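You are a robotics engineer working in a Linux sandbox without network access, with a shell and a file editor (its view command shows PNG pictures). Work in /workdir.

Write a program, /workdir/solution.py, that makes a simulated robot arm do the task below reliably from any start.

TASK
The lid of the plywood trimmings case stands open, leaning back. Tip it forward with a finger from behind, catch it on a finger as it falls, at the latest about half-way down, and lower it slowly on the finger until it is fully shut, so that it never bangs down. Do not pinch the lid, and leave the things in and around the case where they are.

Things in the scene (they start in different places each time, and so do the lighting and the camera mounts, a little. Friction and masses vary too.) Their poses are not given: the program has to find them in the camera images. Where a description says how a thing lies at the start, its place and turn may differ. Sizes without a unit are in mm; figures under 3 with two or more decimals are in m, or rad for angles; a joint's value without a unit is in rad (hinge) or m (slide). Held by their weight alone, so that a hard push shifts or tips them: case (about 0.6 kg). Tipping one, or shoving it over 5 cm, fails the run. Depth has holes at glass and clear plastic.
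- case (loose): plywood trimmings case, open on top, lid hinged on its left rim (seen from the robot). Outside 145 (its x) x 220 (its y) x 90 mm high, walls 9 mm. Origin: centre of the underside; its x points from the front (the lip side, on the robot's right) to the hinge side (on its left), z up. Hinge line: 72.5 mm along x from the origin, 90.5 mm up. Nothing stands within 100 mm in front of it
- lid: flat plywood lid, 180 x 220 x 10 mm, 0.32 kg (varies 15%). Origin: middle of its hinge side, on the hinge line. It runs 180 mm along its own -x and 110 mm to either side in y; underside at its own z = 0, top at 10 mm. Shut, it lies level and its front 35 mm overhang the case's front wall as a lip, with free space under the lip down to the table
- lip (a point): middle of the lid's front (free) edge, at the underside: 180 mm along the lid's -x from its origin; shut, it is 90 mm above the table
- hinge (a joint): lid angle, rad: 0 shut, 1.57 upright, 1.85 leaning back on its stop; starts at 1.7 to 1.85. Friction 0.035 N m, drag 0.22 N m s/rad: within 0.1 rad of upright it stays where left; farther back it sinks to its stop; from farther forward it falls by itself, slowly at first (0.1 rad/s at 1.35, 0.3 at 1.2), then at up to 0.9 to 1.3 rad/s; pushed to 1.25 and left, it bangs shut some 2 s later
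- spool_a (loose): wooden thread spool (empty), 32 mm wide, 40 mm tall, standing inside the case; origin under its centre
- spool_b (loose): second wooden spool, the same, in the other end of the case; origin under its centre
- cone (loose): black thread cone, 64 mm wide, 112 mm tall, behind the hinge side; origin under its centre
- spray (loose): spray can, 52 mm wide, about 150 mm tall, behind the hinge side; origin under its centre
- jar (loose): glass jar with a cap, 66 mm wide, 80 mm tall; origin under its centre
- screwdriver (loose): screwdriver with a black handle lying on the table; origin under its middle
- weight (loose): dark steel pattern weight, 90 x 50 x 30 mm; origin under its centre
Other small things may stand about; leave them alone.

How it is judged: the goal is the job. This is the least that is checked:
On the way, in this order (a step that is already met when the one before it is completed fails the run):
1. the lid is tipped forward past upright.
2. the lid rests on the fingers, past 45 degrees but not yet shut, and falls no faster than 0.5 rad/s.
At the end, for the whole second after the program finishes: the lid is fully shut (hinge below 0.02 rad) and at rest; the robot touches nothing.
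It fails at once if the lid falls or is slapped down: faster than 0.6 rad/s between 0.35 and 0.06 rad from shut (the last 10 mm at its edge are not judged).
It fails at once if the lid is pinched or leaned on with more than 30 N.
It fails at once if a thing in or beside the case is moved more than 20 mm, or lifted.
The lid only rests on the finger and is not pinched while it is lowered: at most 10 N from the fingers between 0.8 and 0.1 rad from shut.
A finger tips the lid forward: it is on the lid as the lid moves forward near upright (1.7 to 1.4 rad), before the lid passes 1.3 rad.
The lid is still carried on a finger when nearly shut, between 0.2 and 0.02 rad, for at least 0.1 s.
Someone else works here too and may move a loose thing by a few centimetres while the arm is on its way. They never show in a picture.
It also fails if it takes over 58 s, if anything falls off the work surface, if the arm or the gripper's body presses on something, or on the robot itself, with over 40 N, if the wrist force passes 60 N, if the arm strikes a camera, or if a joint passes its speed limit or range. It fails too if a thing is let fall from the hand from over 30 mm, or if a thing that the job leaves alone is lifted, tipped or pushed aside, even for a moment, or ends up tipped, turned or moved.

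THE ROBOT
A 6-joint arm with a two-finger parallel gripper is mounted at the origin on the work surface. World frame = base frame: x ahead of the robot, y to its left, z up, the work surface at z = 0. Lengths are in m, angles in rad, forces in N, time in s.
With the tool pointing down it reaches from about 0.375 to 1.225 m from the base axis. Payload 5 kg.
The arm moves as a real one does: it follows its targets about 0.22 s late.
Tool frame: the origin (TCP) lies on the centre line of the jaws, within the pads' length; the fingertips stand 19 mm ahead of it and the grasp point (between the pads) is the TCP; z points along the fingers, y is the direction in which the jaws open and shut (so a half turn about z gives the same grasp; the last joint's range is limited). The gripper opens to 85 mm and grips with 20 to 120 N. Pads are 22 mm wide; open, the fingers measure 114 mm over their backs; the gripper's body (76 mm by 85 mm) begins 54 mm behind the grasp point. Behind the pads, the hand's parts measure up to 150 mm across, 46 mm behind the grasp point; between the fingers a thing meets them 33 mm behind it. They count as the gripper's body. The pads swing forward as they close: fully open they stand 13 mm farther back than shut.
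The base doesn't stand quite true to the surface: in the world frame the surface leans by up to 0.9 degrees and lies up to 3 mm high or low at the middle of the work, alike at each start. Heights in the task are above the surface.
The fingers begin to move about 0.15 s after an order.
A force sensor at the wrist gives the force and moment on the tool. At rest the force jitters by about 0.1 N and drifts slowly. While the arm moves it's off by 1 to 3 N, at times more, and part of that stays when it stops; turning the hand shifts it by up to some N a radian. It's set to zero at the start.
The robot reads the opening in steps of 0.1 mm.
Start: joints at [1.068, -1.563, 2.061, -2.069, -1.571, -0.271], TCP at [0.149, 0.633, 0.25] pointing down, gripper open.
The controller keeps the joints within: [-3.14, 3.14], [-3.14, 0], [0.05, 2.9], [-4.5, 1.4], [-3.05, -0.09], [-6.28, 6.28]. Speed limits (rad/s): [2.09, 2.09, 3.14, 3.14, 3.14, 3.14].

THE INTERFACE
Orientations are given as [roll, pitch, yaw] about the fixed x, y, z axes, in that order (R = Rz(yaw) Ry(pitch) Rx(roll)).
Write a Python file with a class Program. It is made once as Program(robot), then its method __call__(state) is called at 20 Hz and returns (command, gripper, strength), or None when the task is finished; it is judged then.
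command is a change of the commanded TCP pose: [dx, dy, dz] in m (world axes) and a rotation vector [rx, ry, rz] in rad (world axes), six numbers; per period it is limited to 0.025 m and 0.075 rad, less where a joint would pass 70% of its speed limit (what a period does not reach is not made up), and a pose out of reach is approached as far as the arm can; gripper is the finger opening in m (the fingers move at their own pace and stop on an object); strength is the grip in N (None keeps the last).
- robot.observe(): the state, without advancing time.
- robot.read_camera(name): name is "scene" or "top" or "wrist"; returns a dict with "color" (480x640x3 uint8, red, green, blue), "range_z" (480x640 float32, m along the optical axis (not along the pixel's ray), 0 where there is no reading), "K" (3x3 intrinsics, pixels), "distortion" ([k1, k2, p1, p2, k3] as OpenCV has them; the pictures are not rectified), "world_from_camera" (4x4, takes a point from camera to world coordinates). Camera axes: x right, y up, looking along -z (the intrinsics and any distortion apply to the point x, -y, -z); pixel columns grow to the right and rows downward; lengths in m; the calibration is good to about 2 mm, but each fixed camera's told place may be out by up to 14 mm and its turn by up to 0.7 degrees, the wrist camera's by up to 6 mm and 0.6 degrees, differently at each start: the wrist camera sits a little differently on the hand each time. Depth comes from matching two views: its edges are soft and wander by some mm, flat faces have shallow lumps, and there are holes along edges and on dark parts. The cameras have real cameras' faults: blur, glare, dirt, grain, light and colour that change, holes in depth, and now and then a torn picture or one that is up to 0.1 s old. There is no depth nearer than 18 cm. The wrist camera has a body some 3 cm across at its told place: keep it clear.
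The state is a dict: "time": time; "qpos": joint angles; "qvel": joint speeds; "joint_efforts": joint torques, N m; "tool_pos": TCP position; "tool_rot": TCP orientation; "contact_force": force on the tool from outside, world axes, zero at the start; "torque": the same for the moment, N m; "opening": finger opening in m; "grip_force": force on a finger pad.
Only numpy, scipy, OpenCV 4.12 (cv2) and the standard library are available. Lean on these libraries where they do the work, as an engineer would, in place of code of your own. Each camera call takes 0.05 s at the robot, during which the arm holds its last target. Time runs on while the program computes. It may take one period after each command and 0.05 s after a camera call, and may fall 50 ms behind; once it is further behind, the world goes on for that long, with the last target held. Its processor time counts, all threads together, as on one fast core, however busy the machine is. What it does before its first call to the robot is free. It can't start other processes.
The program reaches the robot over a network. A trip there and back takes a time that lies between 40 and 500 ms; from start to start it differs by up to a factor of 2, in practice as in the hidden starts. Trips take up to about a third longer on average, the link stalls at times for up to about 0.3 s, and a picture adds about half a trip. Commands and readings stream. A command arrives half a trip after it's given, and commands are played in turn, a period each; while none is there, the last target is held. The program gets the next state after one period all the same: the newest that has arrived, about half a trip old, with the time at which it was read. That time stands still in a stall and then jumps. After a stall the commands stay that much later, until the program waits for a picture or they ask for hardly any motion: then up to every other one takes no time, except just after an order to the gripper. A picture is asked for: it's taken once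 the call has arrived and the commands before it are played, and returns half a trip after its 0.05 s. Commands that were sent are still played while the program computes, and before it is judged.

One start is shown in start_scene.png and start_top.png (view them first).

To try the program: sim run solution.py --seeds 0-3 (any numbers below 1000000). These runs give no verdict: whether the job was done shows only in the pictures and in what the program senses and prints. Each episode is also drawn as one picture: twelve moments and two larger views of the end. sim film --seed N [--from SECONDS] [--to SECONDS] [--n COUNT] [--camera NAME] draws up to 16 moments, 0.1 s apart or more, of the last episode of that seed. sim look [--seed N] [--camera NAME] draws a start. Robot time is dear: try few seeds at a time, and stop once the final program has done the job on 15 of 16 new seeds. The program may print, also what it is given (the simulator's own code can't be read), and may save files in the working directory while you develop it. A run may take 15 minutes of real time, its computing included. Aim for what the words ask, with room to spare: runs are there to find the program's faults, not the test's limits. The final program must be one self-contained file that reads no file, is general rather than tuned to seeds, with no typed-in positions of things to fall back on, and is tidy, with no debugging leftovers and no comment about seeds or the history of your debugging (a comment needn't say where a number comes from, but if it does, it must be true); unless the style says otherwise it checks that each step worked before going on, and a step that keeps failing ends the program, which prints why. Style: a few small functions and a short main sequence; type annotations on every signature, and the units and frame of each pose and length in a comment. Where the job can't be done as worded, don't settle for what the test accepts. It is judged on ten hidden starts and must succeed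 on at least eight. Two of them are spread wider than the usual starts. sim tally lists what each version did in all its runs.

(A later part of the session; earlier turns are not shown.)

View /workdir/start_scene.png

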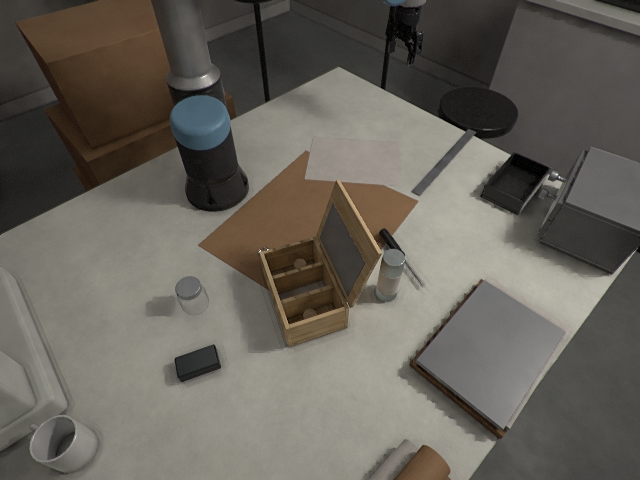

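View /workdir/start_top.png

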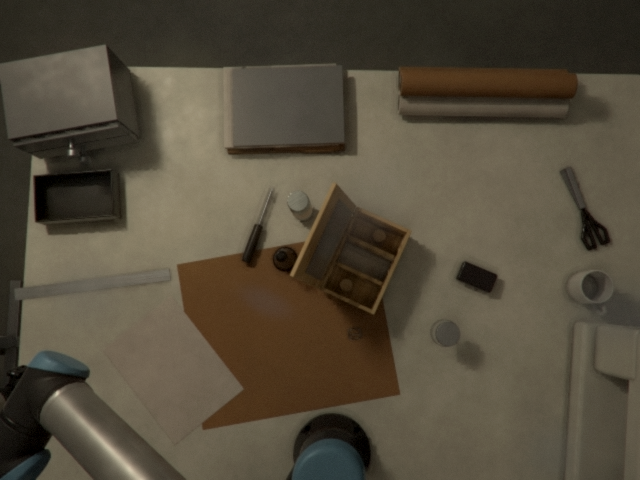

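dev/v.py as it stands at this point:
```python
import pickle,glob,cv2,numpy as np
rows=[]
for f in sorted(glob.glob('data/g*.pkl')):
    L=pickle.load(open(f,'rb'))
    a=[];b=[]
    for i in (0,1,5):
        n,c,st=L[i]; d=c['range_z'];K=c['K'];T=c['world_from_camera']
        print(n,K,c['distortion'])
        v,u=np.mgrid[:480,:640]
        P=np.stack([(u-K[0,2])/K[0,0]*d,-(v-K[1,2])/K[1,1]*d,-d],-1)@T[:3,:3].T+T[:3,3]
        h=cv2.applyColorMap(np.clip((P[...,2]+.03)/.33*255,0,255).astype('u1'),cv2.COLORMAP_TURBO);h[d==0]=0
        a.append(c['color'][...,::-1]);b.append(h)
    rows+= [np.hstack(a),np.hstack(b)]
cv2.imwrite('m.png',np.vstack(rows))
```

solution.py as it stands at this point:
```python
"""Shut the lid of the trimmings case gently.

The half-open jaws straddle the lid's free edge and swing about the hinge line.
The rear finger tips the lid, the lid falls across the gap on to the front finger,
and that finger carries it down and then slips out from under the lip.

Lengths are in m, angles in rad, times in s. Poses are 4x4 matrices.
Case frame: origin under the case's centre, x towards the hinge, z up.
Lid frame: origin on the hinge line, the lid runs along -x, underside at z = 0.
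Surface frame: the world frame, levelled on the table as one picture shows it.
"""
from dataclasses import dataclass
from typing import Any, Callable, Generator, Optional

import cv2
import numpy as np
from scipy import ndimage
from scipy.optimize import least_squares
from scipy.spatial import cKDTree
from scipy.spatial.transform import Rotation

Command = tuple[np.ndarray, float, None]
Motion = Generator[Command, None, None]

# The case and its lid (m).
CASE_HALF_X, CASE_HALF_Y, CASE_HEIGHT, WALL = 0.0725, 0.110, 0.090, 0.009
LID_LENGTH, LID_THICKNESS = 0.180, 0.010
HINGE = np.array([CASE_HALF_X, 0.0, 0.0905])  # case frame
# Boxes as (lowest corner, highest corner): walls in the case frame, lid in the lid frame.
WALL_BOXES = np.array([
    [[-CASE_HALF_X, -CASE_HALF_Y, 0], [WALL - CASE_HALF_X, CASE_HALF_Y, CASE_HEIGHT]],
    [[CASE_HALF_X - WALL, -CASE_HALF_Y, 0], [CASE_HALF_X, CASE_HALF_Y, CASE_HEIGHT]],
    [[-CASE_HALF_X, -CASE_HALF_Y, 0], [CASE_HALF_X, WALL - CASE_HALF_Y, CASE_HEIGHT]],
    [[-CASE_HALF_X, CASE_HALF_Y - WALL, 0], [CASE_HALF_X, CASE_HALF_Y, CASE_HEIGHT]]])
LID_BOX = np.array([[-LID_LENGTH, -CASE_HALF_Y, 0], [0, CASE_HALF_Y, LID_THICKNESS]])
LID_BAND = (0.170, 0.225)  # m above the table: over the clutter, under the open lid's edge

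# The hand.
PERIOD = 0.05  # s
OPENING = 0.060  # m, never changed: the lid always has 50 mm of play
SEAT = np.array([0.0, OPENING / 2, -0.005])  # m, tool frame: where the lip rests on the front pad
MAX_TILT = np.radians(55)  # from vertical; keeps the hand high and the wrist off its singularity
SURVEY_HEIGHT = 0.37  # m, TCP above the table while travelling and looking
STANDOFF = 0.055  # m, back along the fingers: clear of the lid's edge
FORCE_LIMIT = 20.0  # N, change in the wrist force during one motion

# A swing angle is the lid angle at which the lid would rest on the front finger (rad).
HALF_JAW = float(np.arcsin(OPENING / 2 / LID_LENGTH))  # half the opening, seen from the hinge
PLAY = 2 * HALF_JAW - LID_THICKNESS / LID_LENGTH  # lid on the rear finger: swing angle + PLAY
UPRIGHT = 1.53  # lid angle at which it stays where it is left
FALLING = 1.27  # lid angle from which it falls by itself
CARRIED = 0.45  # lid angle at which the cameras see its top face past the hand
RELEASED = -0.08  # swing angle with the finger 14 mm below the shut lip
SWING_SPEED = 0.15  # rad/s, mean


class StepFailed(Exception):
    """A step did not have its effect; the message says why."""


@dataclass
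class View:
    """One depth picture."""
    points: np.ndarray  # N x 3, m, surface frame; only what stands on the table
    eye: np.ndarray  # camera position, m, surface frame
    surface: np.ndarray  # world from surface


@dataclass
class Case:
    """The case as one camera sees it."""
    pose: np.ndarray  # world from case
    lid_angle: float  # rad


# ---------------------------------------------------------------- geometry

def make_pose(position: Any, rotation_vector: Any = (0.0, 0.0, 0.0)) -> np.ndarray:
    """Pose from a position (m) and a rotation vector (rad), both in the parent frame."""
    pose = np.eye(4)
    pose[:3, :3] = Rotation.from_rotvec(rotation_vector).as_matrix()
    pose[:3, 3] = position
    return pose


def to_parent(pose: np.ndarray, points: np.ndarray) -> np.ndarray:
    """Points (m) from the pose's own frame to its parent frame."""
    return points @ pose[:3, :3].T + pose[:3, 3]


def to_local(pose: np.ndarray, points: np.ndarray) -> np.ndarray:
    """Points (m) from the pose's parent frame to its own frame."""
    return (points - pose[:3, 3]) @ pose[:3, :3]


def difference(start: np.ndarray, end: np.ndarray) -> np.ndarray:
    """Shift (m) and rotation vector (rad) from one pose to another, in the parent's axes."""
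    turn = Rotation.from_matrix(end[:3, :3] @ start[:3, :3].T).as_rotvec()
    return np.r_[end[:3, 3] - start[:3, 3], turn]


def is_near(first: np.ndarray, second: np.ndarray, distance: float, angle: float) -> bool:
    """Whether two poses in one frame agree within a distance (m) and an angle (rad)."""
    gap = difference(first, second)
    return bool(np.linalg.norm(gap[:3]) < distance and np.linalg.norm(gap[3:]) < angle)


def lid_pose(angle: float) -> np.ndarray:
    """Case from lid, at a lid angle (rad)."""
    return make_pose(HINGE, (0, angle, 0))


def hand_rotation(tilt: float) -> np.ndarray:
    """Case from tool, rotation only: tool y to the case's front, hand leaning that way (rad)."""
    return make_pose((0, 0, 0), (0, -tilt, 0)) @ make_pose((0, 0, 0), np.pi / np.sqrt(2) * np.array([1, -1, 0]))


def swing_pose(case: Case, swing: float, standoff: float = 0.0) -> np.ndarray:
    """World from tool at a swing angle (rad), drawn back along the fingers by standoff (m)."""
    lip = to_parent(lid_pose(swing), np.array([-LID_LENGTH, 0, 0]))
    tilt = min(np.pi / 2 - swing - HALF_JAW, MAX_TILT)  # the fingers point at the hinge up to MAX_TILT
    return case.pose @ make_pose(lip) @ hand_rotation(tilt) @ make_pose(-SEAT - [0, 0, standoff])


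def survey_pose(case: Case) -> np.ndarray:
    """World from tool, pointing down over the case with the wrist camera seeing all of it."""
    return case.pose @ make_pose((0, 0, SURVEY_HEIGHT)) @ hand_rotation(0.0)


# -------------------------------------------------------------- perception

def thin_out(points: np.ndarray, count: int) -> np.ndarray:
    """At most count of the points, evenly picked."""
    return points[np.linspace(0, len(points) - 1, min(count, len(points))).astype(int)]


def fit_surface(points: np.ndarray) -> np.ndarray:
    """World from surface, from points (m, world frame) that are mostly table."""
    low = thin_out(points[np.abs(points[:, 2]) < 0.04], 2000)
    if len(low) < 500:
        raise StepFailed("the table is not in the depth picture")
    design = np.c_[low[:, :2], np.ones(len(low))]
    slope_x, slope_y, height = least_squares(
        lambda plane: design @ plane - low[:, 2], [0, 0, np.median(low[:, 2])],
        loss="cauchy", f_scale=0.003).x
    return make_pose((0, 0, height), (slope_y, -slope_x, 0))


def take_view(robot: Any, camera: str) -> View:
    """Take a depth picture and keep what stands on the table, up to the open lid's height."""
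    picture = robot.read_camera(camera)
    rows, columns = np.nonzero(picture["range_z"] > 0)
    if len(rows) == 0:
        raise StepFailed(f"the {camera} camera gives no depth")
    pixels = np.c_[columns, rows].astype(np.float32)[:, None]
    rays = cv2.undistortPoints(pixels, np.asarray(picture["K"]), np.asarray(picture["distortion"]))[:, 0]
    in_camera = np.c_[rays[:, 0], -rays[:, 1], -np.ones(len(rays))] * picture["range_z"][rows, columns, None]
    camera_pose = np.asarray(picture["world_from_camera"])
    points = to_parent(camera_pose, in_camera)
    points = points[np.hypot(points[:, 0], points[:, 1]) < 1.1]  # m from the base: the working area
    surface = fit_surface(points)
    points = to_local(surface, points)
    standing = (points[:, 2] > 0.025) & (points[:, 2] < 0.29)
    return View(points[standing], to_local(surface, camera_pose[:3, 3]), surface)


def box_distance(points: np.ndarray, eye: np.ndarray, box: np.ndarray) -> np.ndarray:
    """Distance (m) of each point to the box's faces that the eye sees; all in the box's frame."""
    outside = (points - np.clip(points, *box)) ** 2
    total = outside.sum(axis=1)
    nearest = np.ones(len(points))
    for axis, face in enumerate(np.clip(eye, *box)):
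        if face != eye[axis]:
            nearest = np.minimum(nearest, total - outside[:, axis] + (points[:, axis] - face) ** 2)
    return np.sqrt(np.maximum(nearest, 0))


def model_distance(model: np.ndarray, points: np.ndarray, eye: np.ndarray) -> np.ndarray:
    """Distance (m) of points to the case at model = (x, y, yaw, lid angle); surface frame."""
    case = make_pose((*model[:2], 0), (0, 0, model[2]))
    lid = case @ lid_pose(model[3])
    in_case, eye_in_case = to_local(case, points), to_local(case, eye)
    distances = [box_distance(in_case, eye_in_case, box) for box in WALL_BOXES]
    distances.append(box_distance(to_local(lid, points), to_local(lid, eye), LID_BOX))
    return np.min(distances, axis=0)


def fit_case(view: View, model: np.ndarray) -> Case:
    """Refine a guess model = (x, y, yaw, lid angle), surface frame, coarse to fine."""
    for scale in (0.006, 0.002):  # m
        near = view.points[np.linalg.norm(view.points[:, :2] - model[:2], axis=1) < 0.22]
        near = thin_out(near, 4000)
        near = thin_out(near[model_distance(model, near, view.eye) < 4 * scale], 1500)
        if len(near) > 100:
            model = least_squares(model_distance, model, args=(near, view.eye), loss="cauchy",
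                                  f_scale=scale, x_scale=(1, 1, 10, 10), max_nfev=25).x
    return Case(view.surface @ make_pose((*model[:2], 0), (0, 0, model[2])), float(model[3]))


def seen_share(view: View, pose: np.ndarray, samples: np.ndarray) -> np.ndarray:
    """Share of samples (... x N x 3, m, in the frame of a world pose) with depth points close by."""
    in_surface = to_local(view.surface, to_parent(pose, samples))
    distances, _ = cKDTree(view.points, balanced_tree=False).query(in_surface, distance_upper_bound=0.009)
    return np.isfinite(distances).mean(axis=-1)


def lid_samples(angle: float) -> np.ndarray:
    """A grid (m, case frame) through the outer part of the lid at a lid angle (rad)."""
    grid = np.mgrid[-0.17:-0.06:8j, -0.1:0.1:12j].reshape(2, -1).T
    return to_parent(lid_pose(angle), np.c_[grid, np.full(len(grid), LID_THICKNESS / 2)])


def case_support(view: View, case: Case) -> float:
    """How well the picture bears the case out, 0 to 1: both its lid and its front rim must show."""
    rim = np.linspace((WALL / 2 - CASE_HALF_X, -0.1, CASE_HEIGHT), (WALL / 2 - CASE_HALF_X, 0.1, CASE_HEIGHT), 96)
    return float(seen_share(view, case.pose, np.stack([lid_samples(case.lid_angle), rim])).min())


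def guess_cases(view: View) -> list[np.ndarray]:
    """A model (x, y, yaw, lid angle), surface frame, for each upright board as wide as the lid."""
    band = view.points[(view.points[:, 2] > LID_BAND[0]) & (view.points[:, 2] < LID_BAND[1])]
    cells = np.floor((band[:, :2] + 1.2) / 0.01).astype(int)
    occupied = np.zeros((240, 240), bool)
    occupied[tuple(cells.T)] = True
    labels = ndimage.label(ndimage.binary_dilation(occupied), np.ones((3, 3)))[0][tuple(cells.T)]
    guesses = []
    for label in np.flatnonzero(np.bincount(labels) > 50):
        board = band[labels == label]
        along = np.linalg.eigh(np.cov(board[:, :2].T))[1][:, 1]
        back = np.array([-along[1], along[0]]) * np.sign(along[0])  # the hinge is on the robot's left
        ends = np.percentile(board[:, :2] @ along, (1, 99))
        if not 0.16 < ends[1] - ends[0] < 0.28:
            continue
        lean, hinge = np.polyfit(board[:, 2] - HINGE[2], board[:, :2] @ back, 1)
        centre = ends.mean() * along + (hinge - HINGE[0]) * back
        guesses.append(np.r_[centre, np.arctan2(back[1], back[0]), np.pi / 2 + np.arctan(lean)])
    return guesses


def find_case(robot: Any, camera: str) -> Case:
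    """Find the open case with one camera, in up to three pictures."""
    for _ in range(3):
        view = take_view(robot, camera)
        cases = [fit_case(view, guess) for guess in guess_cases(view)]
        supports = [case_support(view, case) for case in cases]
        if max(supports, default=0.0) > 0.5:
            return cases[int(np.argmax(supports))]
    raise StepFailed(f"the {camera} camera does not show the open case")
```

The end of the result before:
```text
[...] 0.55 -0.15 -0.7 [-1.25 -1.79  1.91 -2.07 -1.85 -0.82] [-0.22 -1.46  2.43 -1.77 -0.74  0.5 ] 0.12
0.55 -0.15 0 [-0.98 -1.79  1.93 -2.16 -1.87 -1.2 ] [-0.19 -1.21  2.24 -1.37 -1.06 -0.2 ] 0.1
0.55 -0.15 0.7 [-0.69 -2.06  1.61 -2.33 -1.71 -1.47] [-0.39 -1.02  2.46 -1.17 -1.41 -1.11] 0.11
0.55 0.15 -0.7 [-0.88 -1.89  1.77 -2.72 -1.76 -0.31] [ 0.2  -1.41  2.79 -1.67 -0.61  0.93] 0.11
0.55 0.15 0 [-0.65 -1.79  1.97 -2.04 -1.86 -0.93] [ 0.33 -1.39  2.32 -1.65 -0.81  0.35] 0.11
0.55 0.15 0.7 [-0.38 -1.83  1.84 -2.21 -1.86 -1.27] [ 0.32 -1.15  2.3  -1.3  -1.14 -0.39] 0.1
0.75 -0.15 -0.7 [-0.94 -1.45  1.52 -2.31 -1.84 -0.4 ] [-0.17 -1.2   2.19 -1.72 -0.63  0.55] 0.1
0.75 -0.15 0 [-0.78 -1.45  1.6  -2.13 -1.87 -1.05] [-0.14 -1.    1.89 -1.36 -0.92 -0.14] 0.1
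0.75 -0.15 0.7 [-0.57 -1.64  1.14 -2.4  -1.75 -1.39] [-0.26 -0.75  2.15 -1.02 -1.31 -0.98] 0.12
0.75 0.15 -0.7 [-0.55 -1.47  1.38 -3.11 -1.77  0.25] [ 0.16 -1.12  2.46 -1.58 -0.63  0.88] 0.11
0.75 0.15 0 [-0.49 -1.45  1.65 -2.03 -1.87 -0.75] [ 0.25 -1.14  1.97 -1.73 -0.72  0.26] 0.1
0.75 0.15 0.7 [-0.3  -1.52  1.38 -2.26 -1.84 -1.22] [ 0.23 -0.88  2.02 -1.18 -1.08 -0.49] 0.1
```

```bash
cd /workdir; python3 - <<'E'
s=open('solution.py').read()
s=s.replace('''SURVEY_HEIGHT = 0.37  # m, TCP above the table while travelling and looking
''','''SURVEY_HEIGHT = 0.39  # m, TCP above the table while travelling and looking
SURVEY_PITCH = np.radians(20)  # swings the fingers out of the wrist camera's view of the case
''')
s=s.replace('''    """World from tool, pointing down over the case with the wrist camera seeing all of it."""
    return case.pose @ make_pose((0, 0, SURVEY_HEIGHT)) @ hand_rotation(0.0)
''','''    """World from tool, over the case with the wrist camera seeing all of it."""
    return case.pose @ make_pose((0, 0, SURVEY_HEIGHT), (SURVEY_PITCH, 0, 0)) @ hand_rotation(0.0)
''')
s+='''

def measure_lid(robot: Any, camera: str, case: Case) -> Optional[float]:
    """Lid angle (rad) of a case found earlier with this camera; None if the lid is hidden."""
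    angles = np.arange(-0.03, 1.9, 0.02)
    samples = np.stack([lid_samples(angle) for angle in angles])
    for _ in range(3):
        view = take_view(robot, camera)
        shares = seen_share(view, case.pose, samples)
        if shares.max() > 0.4:
            lid = to_local(view.surface, case.pose[:3, 3]), None
            return refine_lid_angle(view, case, float(angles[np.argmax(shares)]))
    return None


def refine_lid_angle(view: View, case: Case, guess: float) -> float:
    """Lid angle (rad) that best fits the points near a guess, with the case held in place."""
    points = to_local(case.pose, to_parent(view.surface, view.points))
    eye = to_local(case.pose, to_parent(view.surface, view.eye))

    def distances(angle: np.ndarray, chosen: np.ndarray) -> np.ndarray:
        """Distance (m) of points (case frame) to the lid at angle[0] (rad)."""
        lid = lid_pose(angle[0])
        return box_distance(to_local(lid, chosen), to_local(lid, eye), LID_BOX)

    near = thin_out(points[distances(np.array([guess]), points) < 0.02], 1500)
    return float(least_squares(distances, [guess], args=(near,), loss="cauchy", f_scale=0.002).x[0])


# ------------------------------------------------------------------ motion

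class Arm:
    """Streams smooth motions and keeps track of the commanded TCP pose."""

    def __init__(self, state: dict) -> None:
        self.state = state
        self.target = self.measured()  # world from tool, as commanded

    def measured(self) -> np.ndarray:
        """World from tool, as last read."""
        return make_pose(self.state["tool_pos"], Rotation.from_euler("xyz", self.state["tool_rot"]).as_rotvec())

    def follow(self, path: Callable[[float], np.ndarray], duration: float) -> Motion:
        """Run path(0..1), world from tool, in duration (s) with soft ends; stop on a hard contact."""
        force_before = np.array(self.state["contact_force"])
        steps = max(int(np.ceil(duration / PERIOD)), 8)
        speed = np.minimum(np.minimum(np.arange(steps) + 1, steps - np.arange(steps)), steps / 5)
        for progress in np.cumsum(speed) / speed.sum():
            if np.linalg.norm(self.state["contact_force"] - force_before) > FORCE_LIMIT:
                raise StepFailed("the hand ran into something")
            previous, self.target = self.target, path(progress)
            yield difference(previous, self.target), OPENING, None

    def move(self, goal: np.ndarray, speed: float) -> Motion:
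        """Go straight to goal (world from tool) at a mean speed (m/s), turning 2.5 rad per m or less."""
        start, gap = self.target, difference(self.target, goal)

        def path(progress: float) -> np.ndarray:
            """World from tool on the way."""
            pose = make_pose((0, 0, 0), gap[3:] * progress) @ start
            pose[:3, 3] = start[:3, 3] + gap[:3] * progress
            return pose

        yield from self.follow(path, max(np.linalg.norm(gap[:3]), np.linalg.norm(gap[3:]) / 2.5) / speed)

    def rise(self) -> Motion:
        """Go straight up to the travelling height."""
        goal = self.target.copy()
        goal[2, 3] = SURVEY_HEIGHT
        yield from self.move(goal, 0.2)

    def swing(self, case: Case, start: float, end: float) -> Motion:
        """Swing the hand about the hinge between two swing angles (rad) and wait for it."""
        yield from self.follow(lambda progress: swing_pose(case, start + (end - start) * progress),
                               abs(end - start) / SWING_SPEED)
        yield from self.settle()

    def wait(self, duration: float) -> Motion:
        """Hold the target for duration (s)."""
        for _ in range(round(duration / PERIOD)):
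            yield np.zeros(6), OPENING, None

    def settle(self) -> Motion:
        """Wait until the arm stands still at its target."""
        for _ in range(round(3.0 / PERIOD)):
            if is_near(self.measured(), self.target, 0.001, 0.004) and np.abs(self.state["qvel"]).max() < 0.01:
                return
            yield from self.wait(PERIOD)
        raise StepFailed("the arm did not reach its target")


# ---------------------------------------------------------------- the task

class Program:
    """The task as one sequence, advanced a period at each call."""

    def __init__(self, robot: Any) -> None:
        self.robot = robot
        self.arm = Arm(robot.observe())
        self.sequence = self.shut_lid()

    def __call__(self, state: dict) -> Optional[Command]:
        self.arm.state = state
        try:
            return next(self.sequence, None)
        except StepFailed as reason:
            print(f"Stopped at {state['time']:.1f} s: {reason}.")
            return None

    def shut_lid(self) -> Motion:
        """The main sequence."""
        rough = find_case(self.robot, "scene")
        for _ in range(3):
            yield from self.arm.rise()
            yield from self.arm.move(survey_pose(rough), 0.25)
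            yield from self.arm.settle()
            # The wrist camera's finding guides the hand; the scene camera's is the mark for later checks.
            watched = find_case(self.robot, "scene")
            case = find_case(self.robot, "wrist")
            if (yield from self.stand_lid_up(case, watched)):
                break
            rough = find_case(self.robot, "scene")
        else:
            raise StepFailed("the lid could not be brought upright")
        yield from self.catch_and_lower(case, watched)
        yield from self.withdraw_and_check(case)

    def in_place(self, watched: Case) -> bool:
        """Whether the scene camera still shows the case where it did."""
        if is_near(find_case(self.robot, "scene").pose, watched.pose, 0.006, 0.04):
            return True
        print("The case has moved; looking again.")
        return False

    def stand_lid_up(self, case: Case, watched: Case) -> Generator[Command, None, bool]:
        """Straddle the lid and push it upright; back off and return False if that did not work."""
        centred = case.lid_angle - PLAY / 2  # swing angle with the lid midway between the fingers
        yield from self.arm.move(swing_pose(case, centred, STANDOFF), 0.12)
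        yield from self.arm.settle()
        if not self.in_place(watched):
            return False
        yield from self.arm.move(swing_pose(case, centred), 0.06)
        yield from self.arm.settle()
        if self.in_place(watched):
            yield from self.arm.swing(case, centred, UPRIGHT - PLAY)
            angle = measure_lid(self.robot, "scene", watched)
            if angle is not None and abs(angle - UPRIGHT) < 0.11 and self.in_place(watched):
                return True
            print("The lid did not come upright as planned; trying again.")
        yield from self.arm.move(self.arm.target @ make_pose((0, 0, -STANDOFF)), 0.08)
        return False

    def catch_and_lower(self, case: Case, watched: Case) -> Motion:
        """Tip the lid over, let it fall on to the front finger, and carry it until it is shut."""
        yield from self.arm.swing(case, UPRIGHT - PLAY, FALLING - PLAY)
        yield from self.arm.wait(1.2)  # s, for the lid to cross the gap
        yield from self.arm.swing(case, FALLING - PLAY, CARRIED)
        angle = measure_lid(self.robot, "scene", watched)
        if angle is not None and abs(angle - CARRIED) > 0.2:
            raise StepFailed(f"the lid is at {angle:.2f} rad, not on the finger")
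        yield from self.arm.swing(case, CARRIED, RELEASED)

    def withdraw_and_check(self, case: Case) -> Motion:
        """Draw the finger out from under the lip, and see from above that the lid is shut."""
        yield from self.arm.move(swing_pose(case, RELEASED, STANDOFF), 0.06)
        yield from self.arm.rise()
        yield from self.arm.move(survey_pose(case), 0.25)
        yield from self.arm.settle()
        angle = measure_lid(self.robot, "wrist", case)
        if angle is None:
            raise StepFailed("the lid is not to be seen at the end")
        if angle > 0.02:
            raise StepFailed(f"the lid is still open by {angle:.3f} rad")
        print(f"The lid is shut (seen at {angle:.3f} rad).")
'''
s=s.replace("            lid = to_local(view.surface, case.pose[:3, 3]), None\n","")
open('solution.py','w').write(s)
E
cat > dev/tail.py <<'E'

# ---- dev logging
import pickle, time as _t, os as _os
np.set_printoptions(precision=4,suppress=True,linewidth=150)
_P=Program; _L={'pics':[],'st':[],'cases':[]}
class _R:
    def __init__(s,r): s.r=r
    def observe(s): return s.r.observe()
    def read_camera(s,n):
        c=s.r.read_camera(n); _L['pics'].append((n,c,s.r.observe())); return c
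_fc,_ml=find_case,measure_lid
def find_case(r,c,*a):
    k=_fc(r,c,*a); _L['cases'].append((c,k.pose,k.lid_angle)); print(f"{r.observe()['time']:.1f}",c,k.pose[:3,3],round(np.arctan2(k.pose[1,0],k.pose[0,0])-np.pi/2,3),round(k.lid_angle,3),k.pose[:2,2]); return k
def measure_lid(r,c,k):
    a=_ml(r,c,k); print(f"{r.observe()['time']:.1f} lid",c,a)
    if c=='scene': r.read_camera('wrist')
    return a
class Program(_P):
    def __init__(s,r): super().__init__(_R(r))
    def __call__(s,st):
        _L['st'].append(dict(st)); o=super().__call__(st)
        if o is None:
            f=f'/workdir/data/r{_t.time_ns()}.pkl'; print(f); pickle.dump(_L,open(f,'wb'))
        return o
E
cat solution.py dev/tail.py > dev/logged.py; python3 -c "
import solution as S,numpy as np
np.set_printoptions(precision=3,suppress=True)
c=S.Case(S.make_pose((.55,0,0),(0,0,np.pi/2)),1.85)
print(S.survey_pose(c));print(S.swing_pose(c,1.71));print(S.swing_pose(c,0))"
```

```text
[[ 0.94  -0.    -0.342  0.55 ]
 [-0.    -1.    -0.     0.   ]
 [-0.342  0.    -0.94   0.39 ]
 [ 0.     0.     0.     1.   ]]
[[ 1.    -0.     0.     0.55 ]
 [-0.    -0.953 -0.302  0.125]
 [ 0.     0.302 -0.953  0.255]
 [ 0.     0.     0.     1.   ]]
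[[ 1.    -0.     0.     0.55 ]
 [-0.    -0.574  0.819 -0.086]
 [ 0.    -0.819 -0.574  0.112]
 [ 0.     0.     0.     1.   ]]
```

```bash
cd /workdir; sim run dev/logged.py --seeds 1-2
```

```text
seed 1: ran (29.69 s, 0.78 s of it while the program computed)
  peaks (forces smoothed over 0.04 s; joint_speed as a share of its limit): {'wrist_N': 2.15, 'joint_speed': 0.31}
  printed:
    0.3 scene [ 0.4577  0.0937 -0.0032] 0.312 1.849 [-0.0155 -0.0116]
    4.2 scene [ 0.4574  0.0937 -0.0031] 0.314 1.848 [-0.0155 -0.0115]
    4.4 wrist [0.4517 0.0977 0.0031] 0.306 1.853 [-0.0122 -0.0075]
    6.7 scene [ 0.4576  0.0935 -0.0032] 0.313 1.852 [-0.0153 -0.0118]
    8.3 scene [ 0.4577  0.0938 -0.0031] 0.312 1.849 [-0.015  -0.0118]
    12.0 lid scene 1.5481583830029557
    12.3 scene [ 0.4576  0.0937 -0.0031] 0.311 1.547 [-0.0158 -0.0116]
    19.8 lid scene 0.46782138620586605
    28.4 lid wrist -0.00022518096639358916
    The lid is shut (seen at -0.000 rad).
    /workdir/data/r1799219242876666785.pkl
seed 2: ran (14.37 s, 0.68 s of it while the program computed)
  peaks (forces smoothed over 0.04 s; joint_speed as a share of its limit): {'wrist_N': 1.44, 'joint_speed': 0.32}
  printed:
    0.2 scene [ 0.5375 -0.0259 -0.0001] 0.07 1.853 [-0.013  -0.0169]
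    4.6 scene [ 0.5377 -0.026  -0.0002] 0.073 1.852 [-0.0132 -0.017 ]
    4.8 wrist [ 0.5414 -0.0428  0.0039] 0.063 1.853 [-0.0155  0.0012]
    7.2 scene [ 0.5373 -0.026  -0.0001] 0.071 1.854 [-0.0132 -0.0171]
    8.8 scene [ 0.5375 -0.0261 -0.0001] 0.071 1.853 [-0.0132 -0.0173]
    12.4 lid scene 1.5198908141576175
    Stopped at 12.2 s: the scene camera does not show the open case.
    /workdir/data/r1799219232814318547.pkl
seed 1 drawn, picture: /workdir/pics/film_4_1.png
seed 2 drawn, picture: /workdir/pics/film_4_2.png
2 run
```

View /workdir/pics/film_4_1.png

```bash
cd /workdir; cat > dev/v.py <<'E'
import pickle,sys,cv2,numpy as np
L=pickle.load(open(sys.argv[1],'rb'))['pics']
idx=[int(i) for i in sys.argv[2].split(',')]
a=[];b=[]
print([(i,n,round(st['time'],1)) for i,(n,c,st) in enumerate(L)])
for i in idx:
    n,c,st=L[i]; d=c['range_z'];K=c['K'];T=c['world_from_camera']
    v,u=np.mgrid[:480,:640]
    P=np.stack([(u-K[0,2])/K[0,0]*d,-(v-K[1,2])/K[1,1]*d,-d],-1)@T[:3,:3].T+T[:3,3]
    h=cv2.applyColorMap(np.clip((P[...,2]+.03)/.33*255,0,255).astype('u1'),cv2.COLORMAP_TURBO);h[d==0]=0
    a.append(c['color'][...,::-1]);b.append(h)
cv2.imwrite('m.png',np.vstack([np.hstack(a),np.hstack(b)]))
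E
python3 dev/v.py data/r1799219232814318547.pkl 2,6,7
```

View /workdir/m.png

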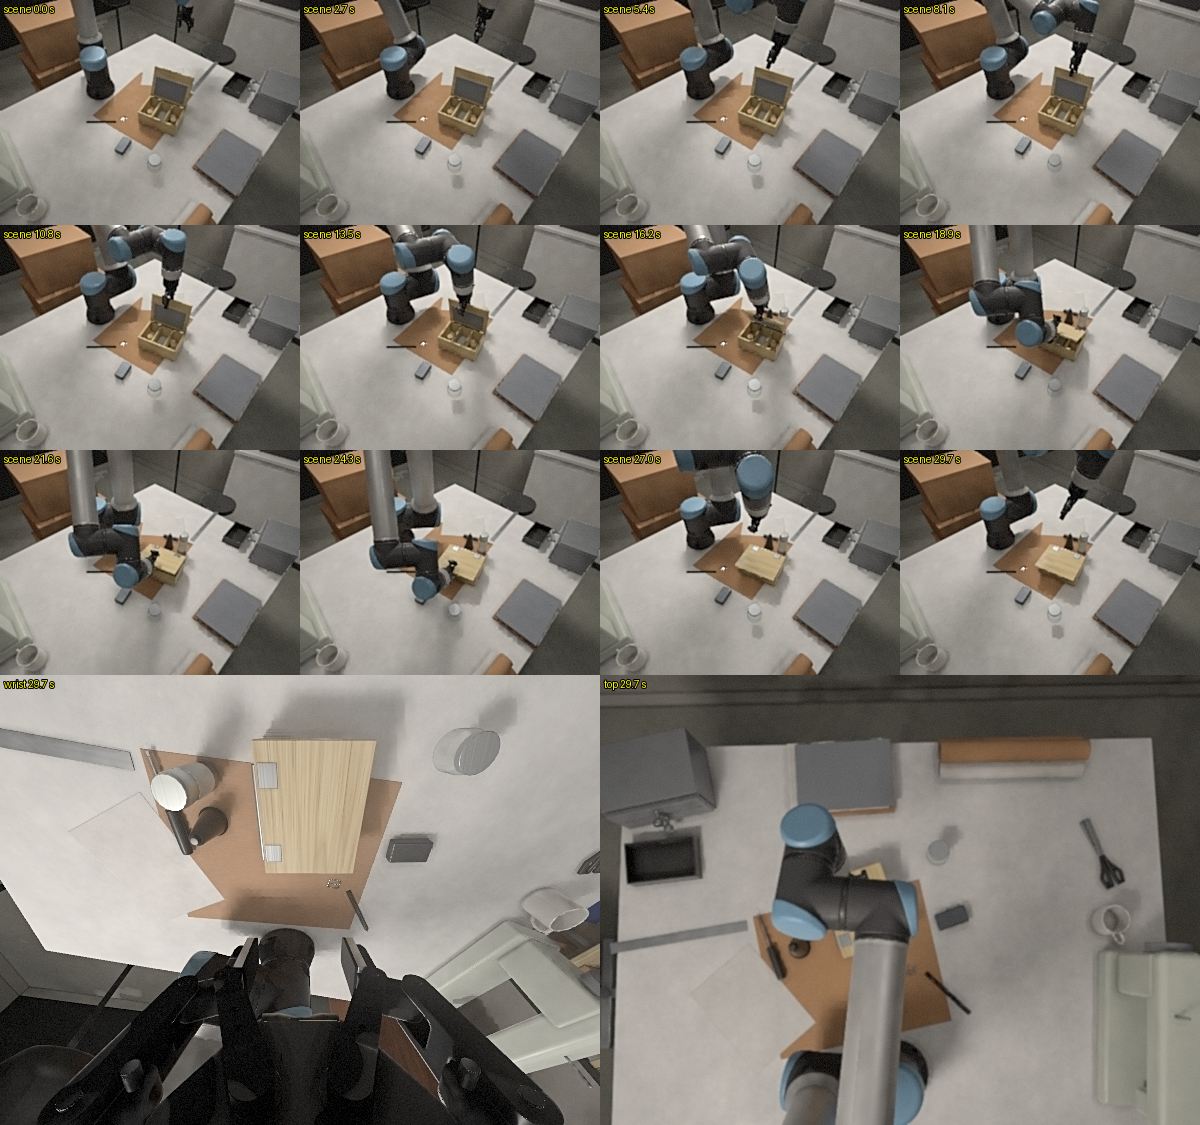

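```text
[(0, 'scene', 0.1), (1, 'scene', 4.5), (2, 'wrist', 4.8), (3, 'scene', 7.1), (4, 'scene', 8.7), (5, 'scene', 12.3), (6, 'wrist', 12.5), (7, 'scene', 12.7), (8, 'scene', 12.8), (9, 'scene', 12.9)]
```

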